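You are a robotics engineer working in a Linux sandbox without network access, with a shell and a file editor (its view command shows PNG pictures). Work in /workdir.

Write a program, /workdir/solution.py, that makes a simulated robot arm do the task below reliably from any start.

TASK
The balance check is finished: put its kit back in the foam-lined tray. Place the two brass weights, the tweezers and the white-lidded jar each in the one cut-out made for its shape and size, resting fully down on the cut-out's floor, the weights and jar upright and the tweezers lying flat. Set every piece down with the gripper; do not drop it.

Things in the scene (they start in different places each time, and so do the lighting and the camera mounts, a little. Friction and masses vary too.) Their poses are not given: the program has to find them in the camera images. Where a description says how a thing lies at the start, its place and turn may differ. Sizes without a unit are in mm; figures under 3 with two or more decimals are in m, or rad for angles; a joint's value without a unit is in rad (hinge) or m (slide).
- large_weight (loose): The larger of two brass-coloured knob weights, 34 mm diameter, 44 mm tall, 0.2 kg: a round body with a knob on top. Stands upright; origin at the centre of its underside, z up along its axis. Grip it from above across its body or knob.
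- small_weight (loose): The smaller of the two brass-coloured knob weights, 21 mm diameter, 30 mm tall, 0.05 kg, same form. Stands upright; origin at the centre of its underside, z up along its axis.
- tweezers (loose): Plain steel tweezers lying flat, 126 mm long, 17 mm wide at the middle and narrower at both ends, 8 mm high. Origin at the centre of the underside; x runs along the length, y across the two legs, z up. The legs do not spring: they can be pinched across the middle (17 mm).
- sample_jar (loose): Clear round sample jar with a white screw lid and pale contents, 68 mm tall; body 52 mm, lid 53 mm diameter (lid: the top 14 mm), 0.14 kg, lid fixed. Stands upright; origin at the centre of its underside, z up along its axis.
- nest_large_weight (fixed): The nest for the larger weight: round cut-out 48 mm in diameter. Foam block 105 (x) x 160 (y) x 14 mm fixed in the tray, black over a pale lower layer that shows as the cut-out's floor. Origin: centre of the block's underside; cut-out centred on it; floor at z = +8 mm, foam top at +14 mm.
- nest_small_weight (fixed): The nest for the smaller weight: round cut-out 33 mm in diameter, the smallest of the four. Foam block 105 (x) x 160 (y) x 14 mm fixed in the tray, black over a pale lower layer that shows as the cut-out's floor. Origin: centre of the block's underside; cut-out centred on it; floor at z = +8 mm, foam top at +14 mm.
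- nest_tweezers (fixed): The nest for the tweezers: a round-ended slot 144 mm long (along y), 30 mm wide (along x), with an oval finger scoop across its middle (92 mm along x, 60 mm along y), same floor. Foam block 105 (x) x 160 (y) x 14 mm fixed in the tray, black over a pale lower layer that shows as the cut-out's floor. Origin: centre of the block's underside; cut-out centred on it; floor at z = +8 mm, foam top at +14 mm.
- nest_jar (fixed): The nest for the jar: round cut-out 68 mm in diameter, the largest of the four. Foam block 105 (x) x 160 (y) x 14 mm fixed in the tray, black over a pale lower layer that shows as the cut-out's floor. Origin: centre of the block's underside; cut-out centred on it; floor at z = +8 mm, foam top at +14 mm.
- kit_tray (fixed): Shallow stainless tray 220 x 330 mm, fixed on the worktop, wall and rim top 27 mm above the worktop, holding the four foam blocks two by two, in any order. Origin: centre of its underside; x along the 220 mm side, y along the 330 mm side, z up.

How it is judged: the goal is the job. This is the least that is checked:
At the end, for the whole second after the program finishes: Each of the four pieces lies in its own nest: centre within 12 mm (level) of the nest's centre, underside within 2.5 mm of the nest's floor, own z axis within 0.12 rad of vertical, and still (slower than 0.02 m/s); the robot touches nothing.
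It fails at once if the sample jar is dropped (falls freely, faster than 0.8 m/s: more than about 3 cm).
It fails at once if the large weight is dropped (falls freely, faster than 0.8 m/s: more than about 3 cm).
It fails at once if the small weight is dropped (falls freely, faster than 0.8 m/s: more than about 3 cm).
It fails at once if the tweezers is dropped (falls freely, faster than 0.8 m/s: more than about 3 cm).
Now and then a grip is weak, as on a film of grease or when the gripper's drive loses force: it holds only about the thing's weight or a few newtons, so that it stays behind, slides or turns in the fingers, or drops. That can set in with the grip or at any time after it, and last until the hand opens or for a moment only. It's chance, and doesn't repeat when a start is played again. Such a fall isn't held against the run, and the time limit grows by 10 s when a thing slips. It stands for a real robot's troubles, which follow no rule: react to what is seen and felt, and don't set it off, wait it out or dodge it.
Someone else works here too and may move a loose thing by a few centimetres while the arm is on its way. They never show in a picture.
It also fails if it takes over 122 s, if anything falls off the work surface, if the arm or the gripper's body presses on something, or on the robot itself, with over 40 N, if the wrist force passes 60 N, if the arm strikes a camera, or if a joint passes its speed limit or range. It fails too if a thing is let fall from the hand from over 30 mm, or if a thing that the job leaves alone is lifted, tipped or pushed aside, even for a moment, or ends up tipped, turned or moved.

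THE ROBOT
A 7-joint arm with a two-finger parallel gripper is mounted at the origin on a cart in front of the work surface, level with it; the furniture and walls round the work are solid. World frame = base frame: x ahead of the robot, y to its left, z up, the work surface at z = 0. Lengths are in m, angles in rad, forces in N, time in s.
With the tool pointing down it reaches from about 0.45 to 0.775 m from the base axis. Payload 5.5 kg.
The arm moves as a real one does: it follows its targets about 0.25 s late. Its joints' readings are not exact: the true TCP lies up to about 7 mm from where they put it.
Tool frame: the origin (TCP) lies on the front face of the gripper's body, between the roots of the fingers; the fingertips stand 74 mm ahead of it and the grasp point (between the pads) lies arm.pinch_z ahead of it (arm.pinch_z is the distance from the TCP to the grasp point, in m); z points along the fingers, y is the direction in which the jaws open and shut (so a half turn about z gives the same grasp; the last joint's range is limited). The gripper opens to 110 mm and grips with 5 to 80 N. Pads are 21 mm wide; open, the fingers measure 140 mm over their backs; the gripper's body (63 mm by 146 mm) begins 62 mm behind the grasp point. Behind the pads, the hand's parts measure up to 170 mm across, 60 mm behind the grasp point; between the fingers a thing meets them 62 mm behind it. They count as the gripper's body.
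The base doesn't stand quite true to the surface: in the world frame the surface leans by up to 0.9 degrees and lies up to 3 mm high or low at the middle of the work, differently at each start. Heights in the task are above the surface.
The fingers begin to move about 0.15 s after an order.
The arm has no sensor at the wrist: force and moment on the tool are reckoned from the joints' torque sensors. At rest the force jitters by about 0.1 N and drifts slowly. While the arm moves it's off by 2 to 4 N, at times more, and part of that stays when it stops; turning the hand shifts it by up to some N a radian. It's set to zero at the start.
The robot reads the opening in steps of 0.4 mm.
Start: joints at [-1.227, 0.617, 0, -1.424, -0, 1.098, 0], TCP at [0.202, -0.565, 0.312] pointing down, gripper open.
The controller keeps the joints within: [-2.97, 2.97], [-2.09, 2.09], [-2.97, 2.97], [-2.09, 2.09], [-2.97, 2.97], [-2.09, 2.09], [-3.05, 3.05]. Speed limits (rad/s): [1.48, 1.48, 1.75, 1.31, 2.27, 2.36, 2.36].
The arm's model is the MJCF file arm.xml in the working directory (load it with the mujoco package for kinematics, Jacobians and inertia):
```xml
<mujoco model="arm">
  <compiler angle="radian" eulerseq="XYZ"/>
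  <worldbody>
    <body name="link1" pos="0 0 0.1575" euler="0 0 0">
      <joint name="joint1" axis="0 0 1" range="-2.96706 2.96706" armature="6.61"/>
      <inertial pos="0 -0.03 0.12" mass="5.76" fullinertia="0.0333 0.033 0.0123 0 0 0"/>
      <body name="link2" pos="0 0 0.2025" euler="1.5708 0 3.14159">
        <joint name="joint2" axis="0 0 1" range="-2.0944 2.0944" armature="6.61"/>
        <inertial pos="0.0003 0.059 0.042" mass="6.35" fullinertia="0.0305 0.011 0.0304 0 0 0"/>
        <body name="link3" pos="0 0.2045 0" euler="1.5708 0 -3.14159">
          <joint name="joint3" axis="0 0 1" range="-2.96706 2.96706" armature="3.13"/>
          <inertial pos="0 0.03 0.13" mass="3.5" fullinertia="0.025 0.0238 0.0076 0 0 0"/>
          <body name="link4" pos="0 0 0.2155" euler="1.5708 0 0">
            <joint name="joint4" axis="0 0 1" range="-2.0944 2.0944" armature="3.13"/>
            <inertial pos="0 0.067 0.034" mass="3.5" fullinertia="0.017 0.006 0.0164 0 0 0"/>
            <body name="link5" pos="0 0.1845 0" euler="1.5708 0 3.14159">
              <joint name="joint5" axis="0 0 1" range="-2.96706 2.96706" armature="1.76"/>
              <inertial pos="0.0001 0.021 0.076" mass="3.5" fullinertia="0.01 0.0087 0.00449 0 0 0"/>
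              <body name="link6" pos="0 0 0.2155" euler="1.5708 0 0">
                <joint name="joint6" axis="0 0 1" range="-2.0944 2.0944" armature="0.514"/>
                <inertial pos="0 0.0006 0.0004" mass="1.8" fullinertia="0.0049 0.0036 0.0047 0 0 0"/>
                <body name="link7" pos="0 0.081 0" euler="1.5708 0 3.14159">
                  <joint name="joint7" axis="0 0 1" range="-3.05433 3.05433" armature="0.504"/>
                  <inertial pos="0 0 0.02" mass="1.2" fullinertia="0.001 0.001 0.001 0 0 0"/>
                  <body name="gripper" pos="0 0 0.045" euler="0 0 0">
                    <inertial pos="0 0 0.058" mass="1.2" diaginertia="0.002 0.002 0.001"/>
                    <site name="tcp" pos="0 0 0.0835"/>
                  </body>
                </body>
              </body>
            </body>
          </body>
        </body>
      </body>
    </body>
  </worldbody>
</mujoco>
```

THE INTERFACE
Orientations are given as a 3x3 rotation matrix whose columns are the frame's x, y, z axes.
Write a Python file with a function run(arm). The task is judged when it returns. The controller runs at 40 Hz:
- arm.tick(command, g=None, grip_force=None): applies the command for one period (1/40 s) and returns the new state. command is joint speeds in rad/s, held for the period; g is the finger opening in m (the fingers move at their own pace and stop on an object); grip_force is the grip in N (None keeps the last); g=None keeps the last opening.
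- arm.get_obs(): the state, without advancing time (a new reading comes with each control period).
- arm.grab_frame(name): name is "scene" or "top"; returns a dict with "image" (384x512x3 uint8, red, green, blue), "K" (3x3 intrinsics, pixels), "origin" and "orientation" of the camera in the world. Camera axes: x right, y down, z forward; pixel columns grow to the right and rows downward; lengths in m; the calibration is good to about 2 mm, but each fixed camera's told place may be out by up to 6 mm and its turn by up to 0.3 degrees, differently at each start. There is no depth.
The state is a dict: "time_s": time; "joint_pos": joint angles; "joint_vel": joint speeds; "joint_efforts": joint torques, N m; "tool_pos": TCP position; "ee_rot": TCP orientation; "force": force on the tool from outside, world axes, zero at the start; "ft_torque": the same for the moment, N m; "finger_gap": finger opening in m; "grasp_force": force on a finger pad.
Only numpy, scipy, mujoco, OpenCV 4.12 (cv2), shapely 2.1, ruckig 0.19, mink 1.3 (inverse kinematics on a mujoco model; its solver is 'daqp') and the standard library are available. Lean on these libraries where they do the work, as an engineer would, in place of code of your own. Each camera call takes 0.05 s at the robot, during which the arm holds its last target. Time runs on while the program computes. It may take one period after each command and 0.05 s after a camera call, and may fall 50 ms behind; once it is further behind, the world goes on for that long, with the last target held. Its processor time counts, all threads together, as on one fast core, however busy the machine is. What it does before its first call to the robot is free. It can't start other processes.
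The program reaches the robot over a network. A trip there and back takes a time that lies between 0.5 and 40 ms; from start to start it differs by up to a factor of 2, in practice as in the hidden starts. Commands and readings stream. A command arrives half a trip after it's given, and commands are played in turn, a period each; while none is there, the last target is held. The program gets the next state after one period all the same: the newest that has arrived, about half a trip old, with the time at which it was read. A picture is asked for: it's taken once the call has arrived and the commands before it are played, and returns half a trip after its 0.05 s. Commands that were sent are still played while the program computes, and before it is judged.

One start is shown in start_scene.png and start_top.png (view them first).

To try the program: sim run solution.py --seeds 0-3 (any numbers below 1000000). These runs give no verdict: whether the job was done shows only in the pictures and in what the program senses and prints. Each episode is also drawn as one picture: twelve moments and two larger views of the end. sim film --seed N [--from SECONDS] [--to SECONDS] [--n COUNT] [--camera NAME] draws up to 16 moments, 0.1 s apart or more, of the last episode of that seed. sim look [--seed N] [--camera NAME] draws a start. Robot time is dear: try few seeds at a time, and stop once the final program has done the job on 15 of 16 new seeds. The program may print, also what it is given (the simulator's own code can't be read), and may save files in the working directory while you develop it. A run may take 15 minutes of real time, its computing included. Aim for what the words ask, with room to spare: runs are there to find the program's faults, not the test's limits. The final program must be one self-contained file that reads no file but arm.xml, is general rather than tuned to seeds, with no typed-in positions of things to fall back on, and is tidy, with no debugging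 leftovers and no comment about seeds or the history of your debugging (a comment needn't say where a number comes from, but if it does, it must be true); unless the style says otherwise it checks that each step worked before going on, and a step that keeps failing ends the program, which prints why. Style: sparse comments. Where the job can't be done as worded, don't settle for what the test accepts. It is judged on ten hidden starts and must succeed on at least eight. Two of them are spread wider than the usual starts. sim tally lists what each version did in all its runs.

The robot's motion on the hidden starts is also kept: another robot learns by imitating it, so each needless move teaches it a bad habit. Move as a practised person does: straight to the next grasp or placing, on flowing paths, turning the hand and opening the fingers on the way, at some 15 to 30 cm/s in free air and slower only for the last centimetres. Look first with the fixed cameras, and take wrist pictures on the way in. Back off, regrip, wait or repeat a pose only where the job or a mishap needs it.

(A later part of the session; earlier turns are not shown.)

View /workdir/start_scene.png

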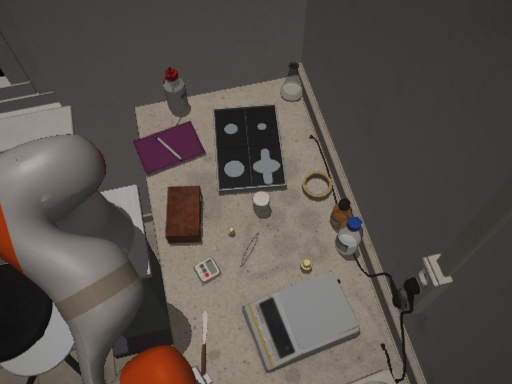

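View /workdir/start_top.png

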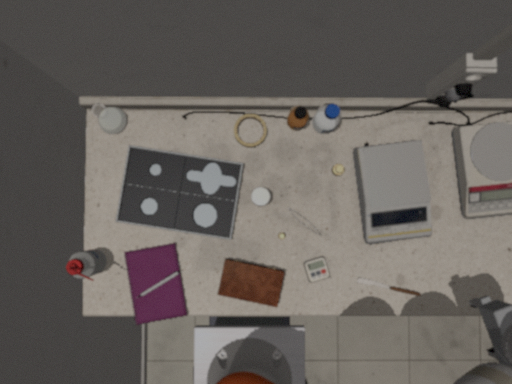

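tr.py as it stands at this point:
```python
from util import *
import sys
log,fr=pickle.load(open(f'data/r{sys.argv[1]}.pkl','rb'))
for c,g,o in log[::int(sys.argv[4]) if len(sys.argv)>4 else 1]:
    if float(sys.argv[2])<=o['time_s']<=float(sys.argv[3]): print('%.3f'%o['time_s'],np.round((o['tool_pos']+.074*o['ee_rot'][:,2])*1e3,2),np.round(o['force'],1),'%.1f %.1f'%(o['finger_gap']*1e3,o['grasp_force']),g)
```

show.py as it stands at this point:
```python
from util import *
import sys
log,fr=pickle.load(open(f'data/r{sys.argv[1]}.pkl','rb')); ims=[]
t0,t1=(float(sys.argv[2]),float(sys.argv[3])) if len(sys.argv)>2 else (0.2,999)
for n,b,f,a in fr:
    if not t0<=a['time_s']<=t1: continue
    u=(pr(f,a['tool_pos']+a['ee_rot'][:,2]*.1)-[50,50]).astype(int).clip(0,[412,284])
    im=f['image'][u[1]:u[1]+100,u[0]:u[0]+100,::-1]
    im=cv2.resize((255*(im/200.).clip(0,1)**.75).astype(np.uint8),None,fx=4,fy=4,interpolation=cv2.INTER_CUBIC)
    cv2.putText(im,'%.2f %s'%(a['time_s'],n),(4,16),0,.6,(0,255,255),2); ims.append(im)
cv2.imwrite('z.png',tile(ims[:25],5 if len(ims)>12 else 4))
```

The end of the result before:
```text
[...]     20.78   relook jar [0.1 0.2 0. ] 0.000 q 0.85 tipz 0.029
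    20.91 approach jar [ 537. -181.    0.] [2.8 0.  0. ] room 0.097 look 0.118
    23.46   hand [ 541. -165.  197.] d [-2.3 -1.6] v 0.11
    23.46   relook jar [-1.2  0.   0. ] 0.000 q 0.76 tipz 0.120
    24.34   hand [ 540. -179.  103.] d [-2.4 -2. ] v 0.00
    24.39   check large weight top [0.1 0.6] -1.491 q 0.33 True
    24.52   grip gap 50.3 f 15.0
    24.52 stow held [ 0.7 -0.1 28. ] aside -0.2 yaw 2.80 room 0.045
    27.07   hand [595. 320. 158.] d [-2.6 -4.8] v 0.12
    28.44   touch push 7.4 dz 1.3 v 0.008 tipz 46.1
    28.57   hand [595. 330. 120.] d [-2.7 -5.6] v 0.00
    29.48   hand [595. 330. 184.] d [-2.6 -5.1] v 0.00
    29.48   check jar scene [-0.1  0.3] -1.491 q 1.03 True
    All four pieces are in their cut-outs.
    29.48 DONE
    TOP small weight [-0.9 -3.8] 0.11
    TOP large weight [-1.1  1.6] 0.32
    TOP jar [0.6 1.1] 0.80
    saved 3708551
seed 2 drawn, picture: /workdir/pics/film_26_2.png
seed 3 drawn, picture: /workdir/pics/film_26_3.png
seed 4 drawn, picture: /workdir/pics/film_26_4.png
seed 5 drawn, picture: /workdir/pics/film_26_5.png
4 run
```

```bash
cd /workdir; python tr.py 3 25.6 27.0; echo; python tr.py 3 13.0 17.1 5; echo; python tr.py 3 16.6 17.1; echo; python tr.py 4 17.1 18.1; python show.py 3 12 33
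```

View /workdir/z.png

```text
25.600 [521.16  39.23  31.41] [ 0.3 -1.6 -2.8] 76.0 0.0 0.0
25.675 [521.16  39.23  30.57] [-0.5 -1.8 -0.9] 76.0 0.0 0.0
25.700 [521.15  39.23  30.42] [-0.1 -2.1 -0.5] 73.1 0.0 0.0
25.725 [521.15  39.23  30.3 ] [-0.3 -1.6 -0.1] 67.0 0.0 0.0
25.750 [521.15  39.23  30.21] [-0.4 -1.4 -0.5] 59.0 0.0 0.0
25.775 [521.19  39.23  30.15] [-3.  -1.6  0.7] 52.1 15.1 0.0
25.800 [521.17  39.23  30.11] [-1.1 -1.5  2.9] 52.1 14.9 0.0
25.825 [521.18  39.23  30.1 ] [-1.  -1.4  4.2] 52.1 14.9 0.0
25.850 [521.19  39.23  30.1 ] [-1.  -1.7  4.8] 52.1 14.9 0.0
25.875 [521.19  39.23  30.09] [-1.2 -1.6  5.2] 52.1 14.9 0.0
25.900 [521.19  39.23  30.1 ] [-1.  -1.6  4.3] 52.1 14.9 0.0
25.925 [521.16  39.23  30.15] [-0.2 -1.4  0.3] 52.1 14.9 0.0
25.950 [521.14  39.23  30.26] [ 0.5 -0.8 -3.5] 52.1 14.9 0.0
25.975 [521.11  39.23  30.55] [ 0.5 -1.  -4.4] 52.1 9.6 0.0
26.000 [521.05  39.23  31.09] [-0.5 -0.8 -4.8] 52.5 7.3 0.0
26.025 [521.02  39.23  31.95] [-1.3 -1.5 -4.4] 52.5 6.6 0.0
26.050 [520.98  39.23  33.2 ] [-0.3 -1.3 -5.1] 52.9 6.4 0.0
26.075 [520.98  39.23  34.86] [-0.7 -0.5 -5.6] 52.9 6.3 0.0
26.100 [520.99  39.23  36.95] [ 0.6  0.7 -4.3] 52.9 6.3 0.0
26.125 [521.02  39.23  39.43] [-0.3  0.6 -4. ] 52.9 6.3 0.0
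26.150 [521.09  39.23  42.25] [ 1.7  0.  -4.4] 52.9 6.3 0.0
26.175 [521.15  39.23  45.36] [ 0.7 -1.4 -3.5] 52.9 6.3 0.0
26.200 [521.21  39.24  48.68] [-0.5 -0.8 -4.6] 52.9 6.3 0.0
26.225 [521.28  39.24  52.14] [-2.1 -1.3 -3.4] 52.9 6.3 0.0
26.250 [521.34  39.25  55.65] [-0.2 -1.2 -4.1] 52.9 6.3 0.0
26.275 [521.4   39.25  59.12] [ 0.8 -0.5 -2.4] 52.9 6.3 0.0
26.300 [521.46  39.25  62.48] [-1.1 -0.9 -2.7] 52.9 6.3 0.0
26.325 [521.5   39.26  65.62] [-1.4 -0.2 -1.9] 52.9 6.3 0.0
26.350 [521.54  39.26  68.47] [-0.4 -0.6 -1.1] 52.1 6.1 0.0
26.375 [521.62  39.27  70.96] [-0.5 -2.5 -0.2] 34.0 0.0 0.0
26.400 [521.61  39.27  73.02] [ 0.3 -1.6 -0.6] 20.3 0.0 0.0
26.425 [521.59  39.26  74.64] [ 0.7 -1.6 -0.6] 11.9 0.0 0.076
26.450 [521.55  39.26  75.85] [-0.2  0.5 -1.3] 6.9 0.0 0.076
26.475 [521.53  39.25  76.68] [ 0.4  0.2 -1.3] 4.3 0.0 0.076
26.500 [521.53  39.25  77.18] [-0.   0.3 -2.3] 2.5 0.0 0.076
26.525 [521.53  39.24  77.42] [ 0.4 -0.1 -2.9] 1.4 0.0 0.076
26.550 [521.54  39.23  77.48] [ 0.8 -0.1 -3.1] 0.7 0.0 0.076
26.575 [521.53  39.23  77.43] [ 0.4 -0.1 -3.1] 4.0 0.0 0.076
26.600 [521.51  39.22  77.37] [ 0.6 -0.1 -3.1] 10.1 0.0 0.076
26.625 [521.48  39.22  77.36] [ 0.7 -0.1 -3.5] 17.7 0.0 0.076
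26.650 [521.44  39.21  77.52] [ 0.6 -0.3 -4.1] 26.8 0.0 0.076
26.675 [521.4   39.21  77.92] [ 0.8 -0.1 -4.4] 36.6 0.0 0.076
26.700 [521.37  39.21  78.65] [-0.4 -1.5 -4.3] 46.3 0.0 0.076
26.725 [521.34  39.2   79.74] [-0.7 -2.1 -5. ] 56.5 0.0 0.076
26.750 [521.34  39.2   81.2 ] [-0.3 -1.2 -4.7] 64.4 0.0 0.076
26.775 [521.35  39.2   83.  ] [ 0.4 -1.6 -3.9] 69.1 0.0 0.076
26.800 [521.38  39.21  85.1 ] [-0.3 -2.4 -3.2] 72.0 0.0 0.076
26.825 [521.42  39.21  87.43] [ 0.7 -0.4 -3.2] 73.5 0.0 0.076
26.850 [521.47  39.21  89.93] [ 0.5 -1.2 -2.2] 74.6 0.0 0.076
26.875 [521.52  39.21  92.53] [ 0.2 -1.9 -1.1] 75.3 0.0 0.076
26.900 [521.57  39.22  95.13] [ 0.6 -1.6 -2.2] 75.7 0.0 0.076
26.925 [521.62  39.22  97.65] [ 0.4 -0.4 -1.5] 75.7 0.0 0.076
26.950 [521.66  39.22 100.  ] [ 0.8  0.2 -1.7] 75.7 0.0 0.076

13.108 [ 456.74 -221.85   11.77] [-0.4 -0.6 -1.7] 44.9 0.0 0.0
13.233 [ 456.72 -221.85   11.45] [-0.9 -0.6  0.9] 19.5 15.0 0.0
13.358 [ 456.69 -221.84   11.49] [-0.1 -0.7 -2.8] 19.5 15.0 0.0
13.483 [ 456.61 -221.79   14.63] [ 0.4 -0.5 -4.2] 19.5 15.0 0.0
13.608 [ 456.85 -221.35   27.68] [ 0.1 -1.6 -5.5] 19.5 15.0 0.0
13.733 [ 458.77 -215.99   49.3 ] [-2.3 -3.9 -4. ] 19.5 15.0 0.0
13.858 [ 463.46 -200.3    73.32] [-0.7 -2.8 -3.7] 19.5 15.0 0.0
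13.983 [ 470.98 -173.83   93.46] [-0.6 -2.8 -0.8] 19.5 15.0 0.0
14.108 [ 479.53 -141.73  103.23] [-0.5 -1.9 -0.7] 19.5 15.0 0.0
14.233 [ 488.08 -108.31  105.76] [-0.6 -1.7 -4. ] 19.5 15.0 0.0
14.358 [496.76 -74.63 106.37] [-0.1 -2.6 -2.3] 19.5 15.0 0.0
14.483 [505.48 -40.89 106.53] [-1.3 -0.5 -3.2] 19.5 15.0 0.0
14.608 [514.23  -7.13 106.58] [-0.7 -1.3 -3.2] 19.5 15.0 0.0
14.733 [523.    26.67 106.6 ] [-0.1 -2.2 -2.2] 19.5 15.0 0.0
14.858 [531.77  60.49 106.6 ] [ 0.5 -1.6 -3.1] 19.5 15.0 0.0
14.983 [540.53  94.34 106.57] [-0.4 -3.1 -1.7] 19.5 15.0 0.0
15.108 [549.34 128.22 106.61] [ 1.7 -1.7 -1.2] 19.5 15.0 0.0
15.233 [558.14 162.13 106.61] [-1.  -2.3 -1.4] 19.5 15.0 0.0
15.358 [566.98 196.08 106.38] [-0.1 -2.1 -2. ] 19.5 15.0 0.0
15.483 [575.91 230.1  102.49] [-0.4 -1.7 -0.6] 19.5 15.0 0.0
15.608 [584.81 264.11  92.51] [ 0.  -0.8 -0. ] 19.5 15.0 0.0
15.733 [592.87 296.06  78.49] [ 1.  -0.6 -0.7] 19.5 15.0 0.0
15.858 [598.14 319.81  62.36] [-0.4  0.7 -2.3] 19.5 15.0 0.0
16.033 [600.93 334.58  40.93] [-0.5 -0.7 -4.3] 19.5 15.0 0.0
16.158 [601.21 336.34  33.74] [-0.6 -1.2 -2. ] 19.5 15.0 0.0
16.283 [601.36 335.37  31.9 ] [-0.3 -1.2 -0.1] 19.5 15.0 0.0
16.408 [601.44 335.65  31.  ] [-0.7 -1.8 -0.7] 19.5 15.0 0.0
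16.533 [601.54 336.68  30.11] [-0.9 -0.9 -1.8] 19.5 15.0 0.0
16.658 [601.56 336.93  29.17] [-1.5 -1.1 -2. ] 19.5 15.0 0.0
16.783 [601.57 336.98  28.22] [-3.  -2.8  4.2] 19.5 15.0 0.0
16.958 [601.6  337.02  28.37] [-2.3 -1.  -1.4] 22.4 0.0 0.034
17.083 [601.59 337.02  28.52] [-1.6 -1.  -1.3] 33.3 0.0 0.034

16.608 [601.56 336.88  29.55] [-1.  -0.5 -2.4] 19.5 15.0 0.0
16.633 [601.56 336.91  29.36] [-1.4 -0.7 -1.9] 19.5 15.0 0.0
16.658 [601.56 336.93  29.17] [-1.5 -1.1 -2. ] 19.5 15.0 0.0
16.683 [601.57 336.95  28.98] [-1.6 -0.8 -2.3] 19.5 15.0 0.0
16.708 [601.57 336.96  28.79] [-1.  -1.5 -2.2] 19.5 15.0 0.0
16.733 [601.57 336.98  28.6 ] [-1.4 -1.5 -2.2] 19.5 15.0 0.0
16.758 [601.57 336.98  28.4 ] [-2.1 -1.5 -2.3] 19.5 15.0 0.0
16.783 [601.57 336.98  28.22] [-3.  -2.8  4.2] 19.5 15.0 0.0
16.808 [601.61 336.99  28.13] [-4.5 -3.3  8.1] 19.5 15.0 0.034
16.833 [601.63 337.02  28.12] [-4.6 -3.2  8.9] 19.5 15.0 0.034
16.858 [601.61 337.01  28.22] [-3.3 -2.3  2.5] 19.5 15.0 0.034
16.933 [601.62 337.03  28.35] [-2.2 -1.2 -1.9] 19.5 15.0 0.034
16.958 [601.6  337.02  28.37] [-2.3 -1.  -1.4] 22.4 0.0 0.034
16.983 [601.6  337.02  28.4 ] [-2.2 -1.1 -1.7] 27.2 0.0 0.034
17.008 [601.59 337.02  28.43] [-2.  -1.  -1.4] 30.0 0.0 0.034
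17.033 [601.59 337.02  28.46] [-1.9 -1.  -1.5] 31.5 0.0 0.034
17.058 [601.59 337.02  28.49] [-1.7 -0.9 -1.5] 32.6 0.0 0.034
17.083 [601.59 337.02  28.52] [-1.6 -1.  -1.3] 33.3 0.0 0.034

17.117 [ 611.77 -252.68   16.73] [-1.2  2.2  3.9] 33.3 15.0 0.0
17.142 [ 611.78 -252.68   16.73] [-1.5  2.3  4.2] 33.3 15.0 0.0
17.167 [ 611.78 -252.68   16.72] [-1.7  2.3  4.6] 33.3 15.0 0.0
17.192 [ 611.78 -252.68   16.72] [-1.7  2.3  4.6] 33.3 15.0 0.0
17.217 [ 611.78 -252.68   16.74] [-1.3  2.1  3.9] 33.3 15.0 0.0
17.242 [ 611.76 -252.67   16.78] [-0.3  1.8  0.6] 33.3 15.0 0.0
17.267 [ 611.74 -252.66   16.88] [-0.8  1.9 -1.8] 33.3 15.0 0.0
17.292 [ 611.69 -252.64   17.14] [-0.8  2.2 -0.8] 33.3 15.0 0.0
17.317 [ 611.65 -252.63   17.67] [-0.3  2.5 -1.6] 33.3 15.0 0.0
17.342 [ 611.62 -252.61   18.52] [ 0.9  2.8 -2.5] 33.3 15.0 0.0
17.367 [ 611.59 -252.6    19.76] [ 1.5  2.9 -3.3] 33.3 15.0 0.0
17.392 [ 611.58 -252.59   21.43] [ 2.4  1.4 -3.4] 33.3 15.0 0.0
17.417 [ 611.57 -252.59   23.57] [ 1.   0.7 -3.8] 33.3 15.0 0.0
17.442 [ 611.59 -252.59   26.19] [ 2.   2.4 -2.9] 32.9 15.0 0.0
17.467 [ 611.63 -252.58   29.27] [ 1.4  0.6 -3.8] 32.6 15.0 0.0
17.492 [ 611.68 -252.51   32.77] [ 3.4  2.2 -3.4] 31.9 14.9 0.0
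17.517 [ 611.72 -252.42   36.72] [-1.2  2.8  6.6] 28.2 15.6 0.0
17.542 [ 611.68 -252.25   40.98] [-0.9  1.2  7.4] 25.3 15.6 0.0
17.567 [ 611.61 -251.88   45.43] [-0.4  1.   7.4] 22.4 15.6 0.047
17.592 [ 611.59 -251.35   49.83] [3.3 0.6 6.2] 16.3 0.8 0.047
17.617 [ 611.63 -250.67   53.22] [1.8 1.8 6. ] 9.8 0.0 0.047
17.692 [ 611.04 -247.73   54.7 ] [2.8 2.  1. ] 2.2 0.0 0.047
17.717 [ 610.67 -246.64   53.68] [1.2 1.8 1. ] 5.1 0.0 0.047
17.742 [ 610.34 -245.62   52.47] [ 1.8  1.3 -0.4] 11.2 0.0 0.047
17.767 [ 610.1  -244.69   51.23] [2.  1.6 0. ] 18.8 0.0 0.047
17.792 [ 610.01 -243.9    50.06] [1.3 2.9 0.7] 27.9 0.0 0.047
17.817 [ 609.92 -243.27   48.92] [1.8 2.9 1. ] 35.8 0.0 0.047
17.842 [ 609.92 -242.87   47.89] [0.2 2.6 1.7] 40.2 0.0 0.047
17.867 [ 609.97 -242.75   46.98] [0.4 3.  1.5] 43.1 0.0 0.047
17.892 [ 610.03 -243.     46.17] [1.  2.9 0.7] 44.5 0.0 0.047
17.917 [ 610.15 -243.42   45.47] [ 1.4  2.7 -0.1] 45.6 0.0 0.047
17.942 [ 610.29 -244.07   44.86] [ 0.7  2.8 -0.5] 46.3 0.0 0.047
17.967 [ 610.4  -244.91   44.35] [1.1 2.6 1.5] 46.7 0.0 0.047
17.992 [ 610.56 -245.9    43.96] [ 0.9  2.8 -0.6] 46.7 0.0 0.047
18.017 [ 610.7  -246.96   43.73] [ 1.6  1.2 -0.7] 46.7 0.0 0.047
18.042 [ 610.83 -248.02   43.72] [1.  0.9 0.3] 47.1 0.0 0.047
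18.067 [ 610.96 -249.01   43.99] [ 0.5  2.  -1. ] 47.1 0.0 0.047
18.092 [ 611.07 -249.86   44.61] [ 2.7  0.9 -1.8] 47.1 0.0 0.047
```

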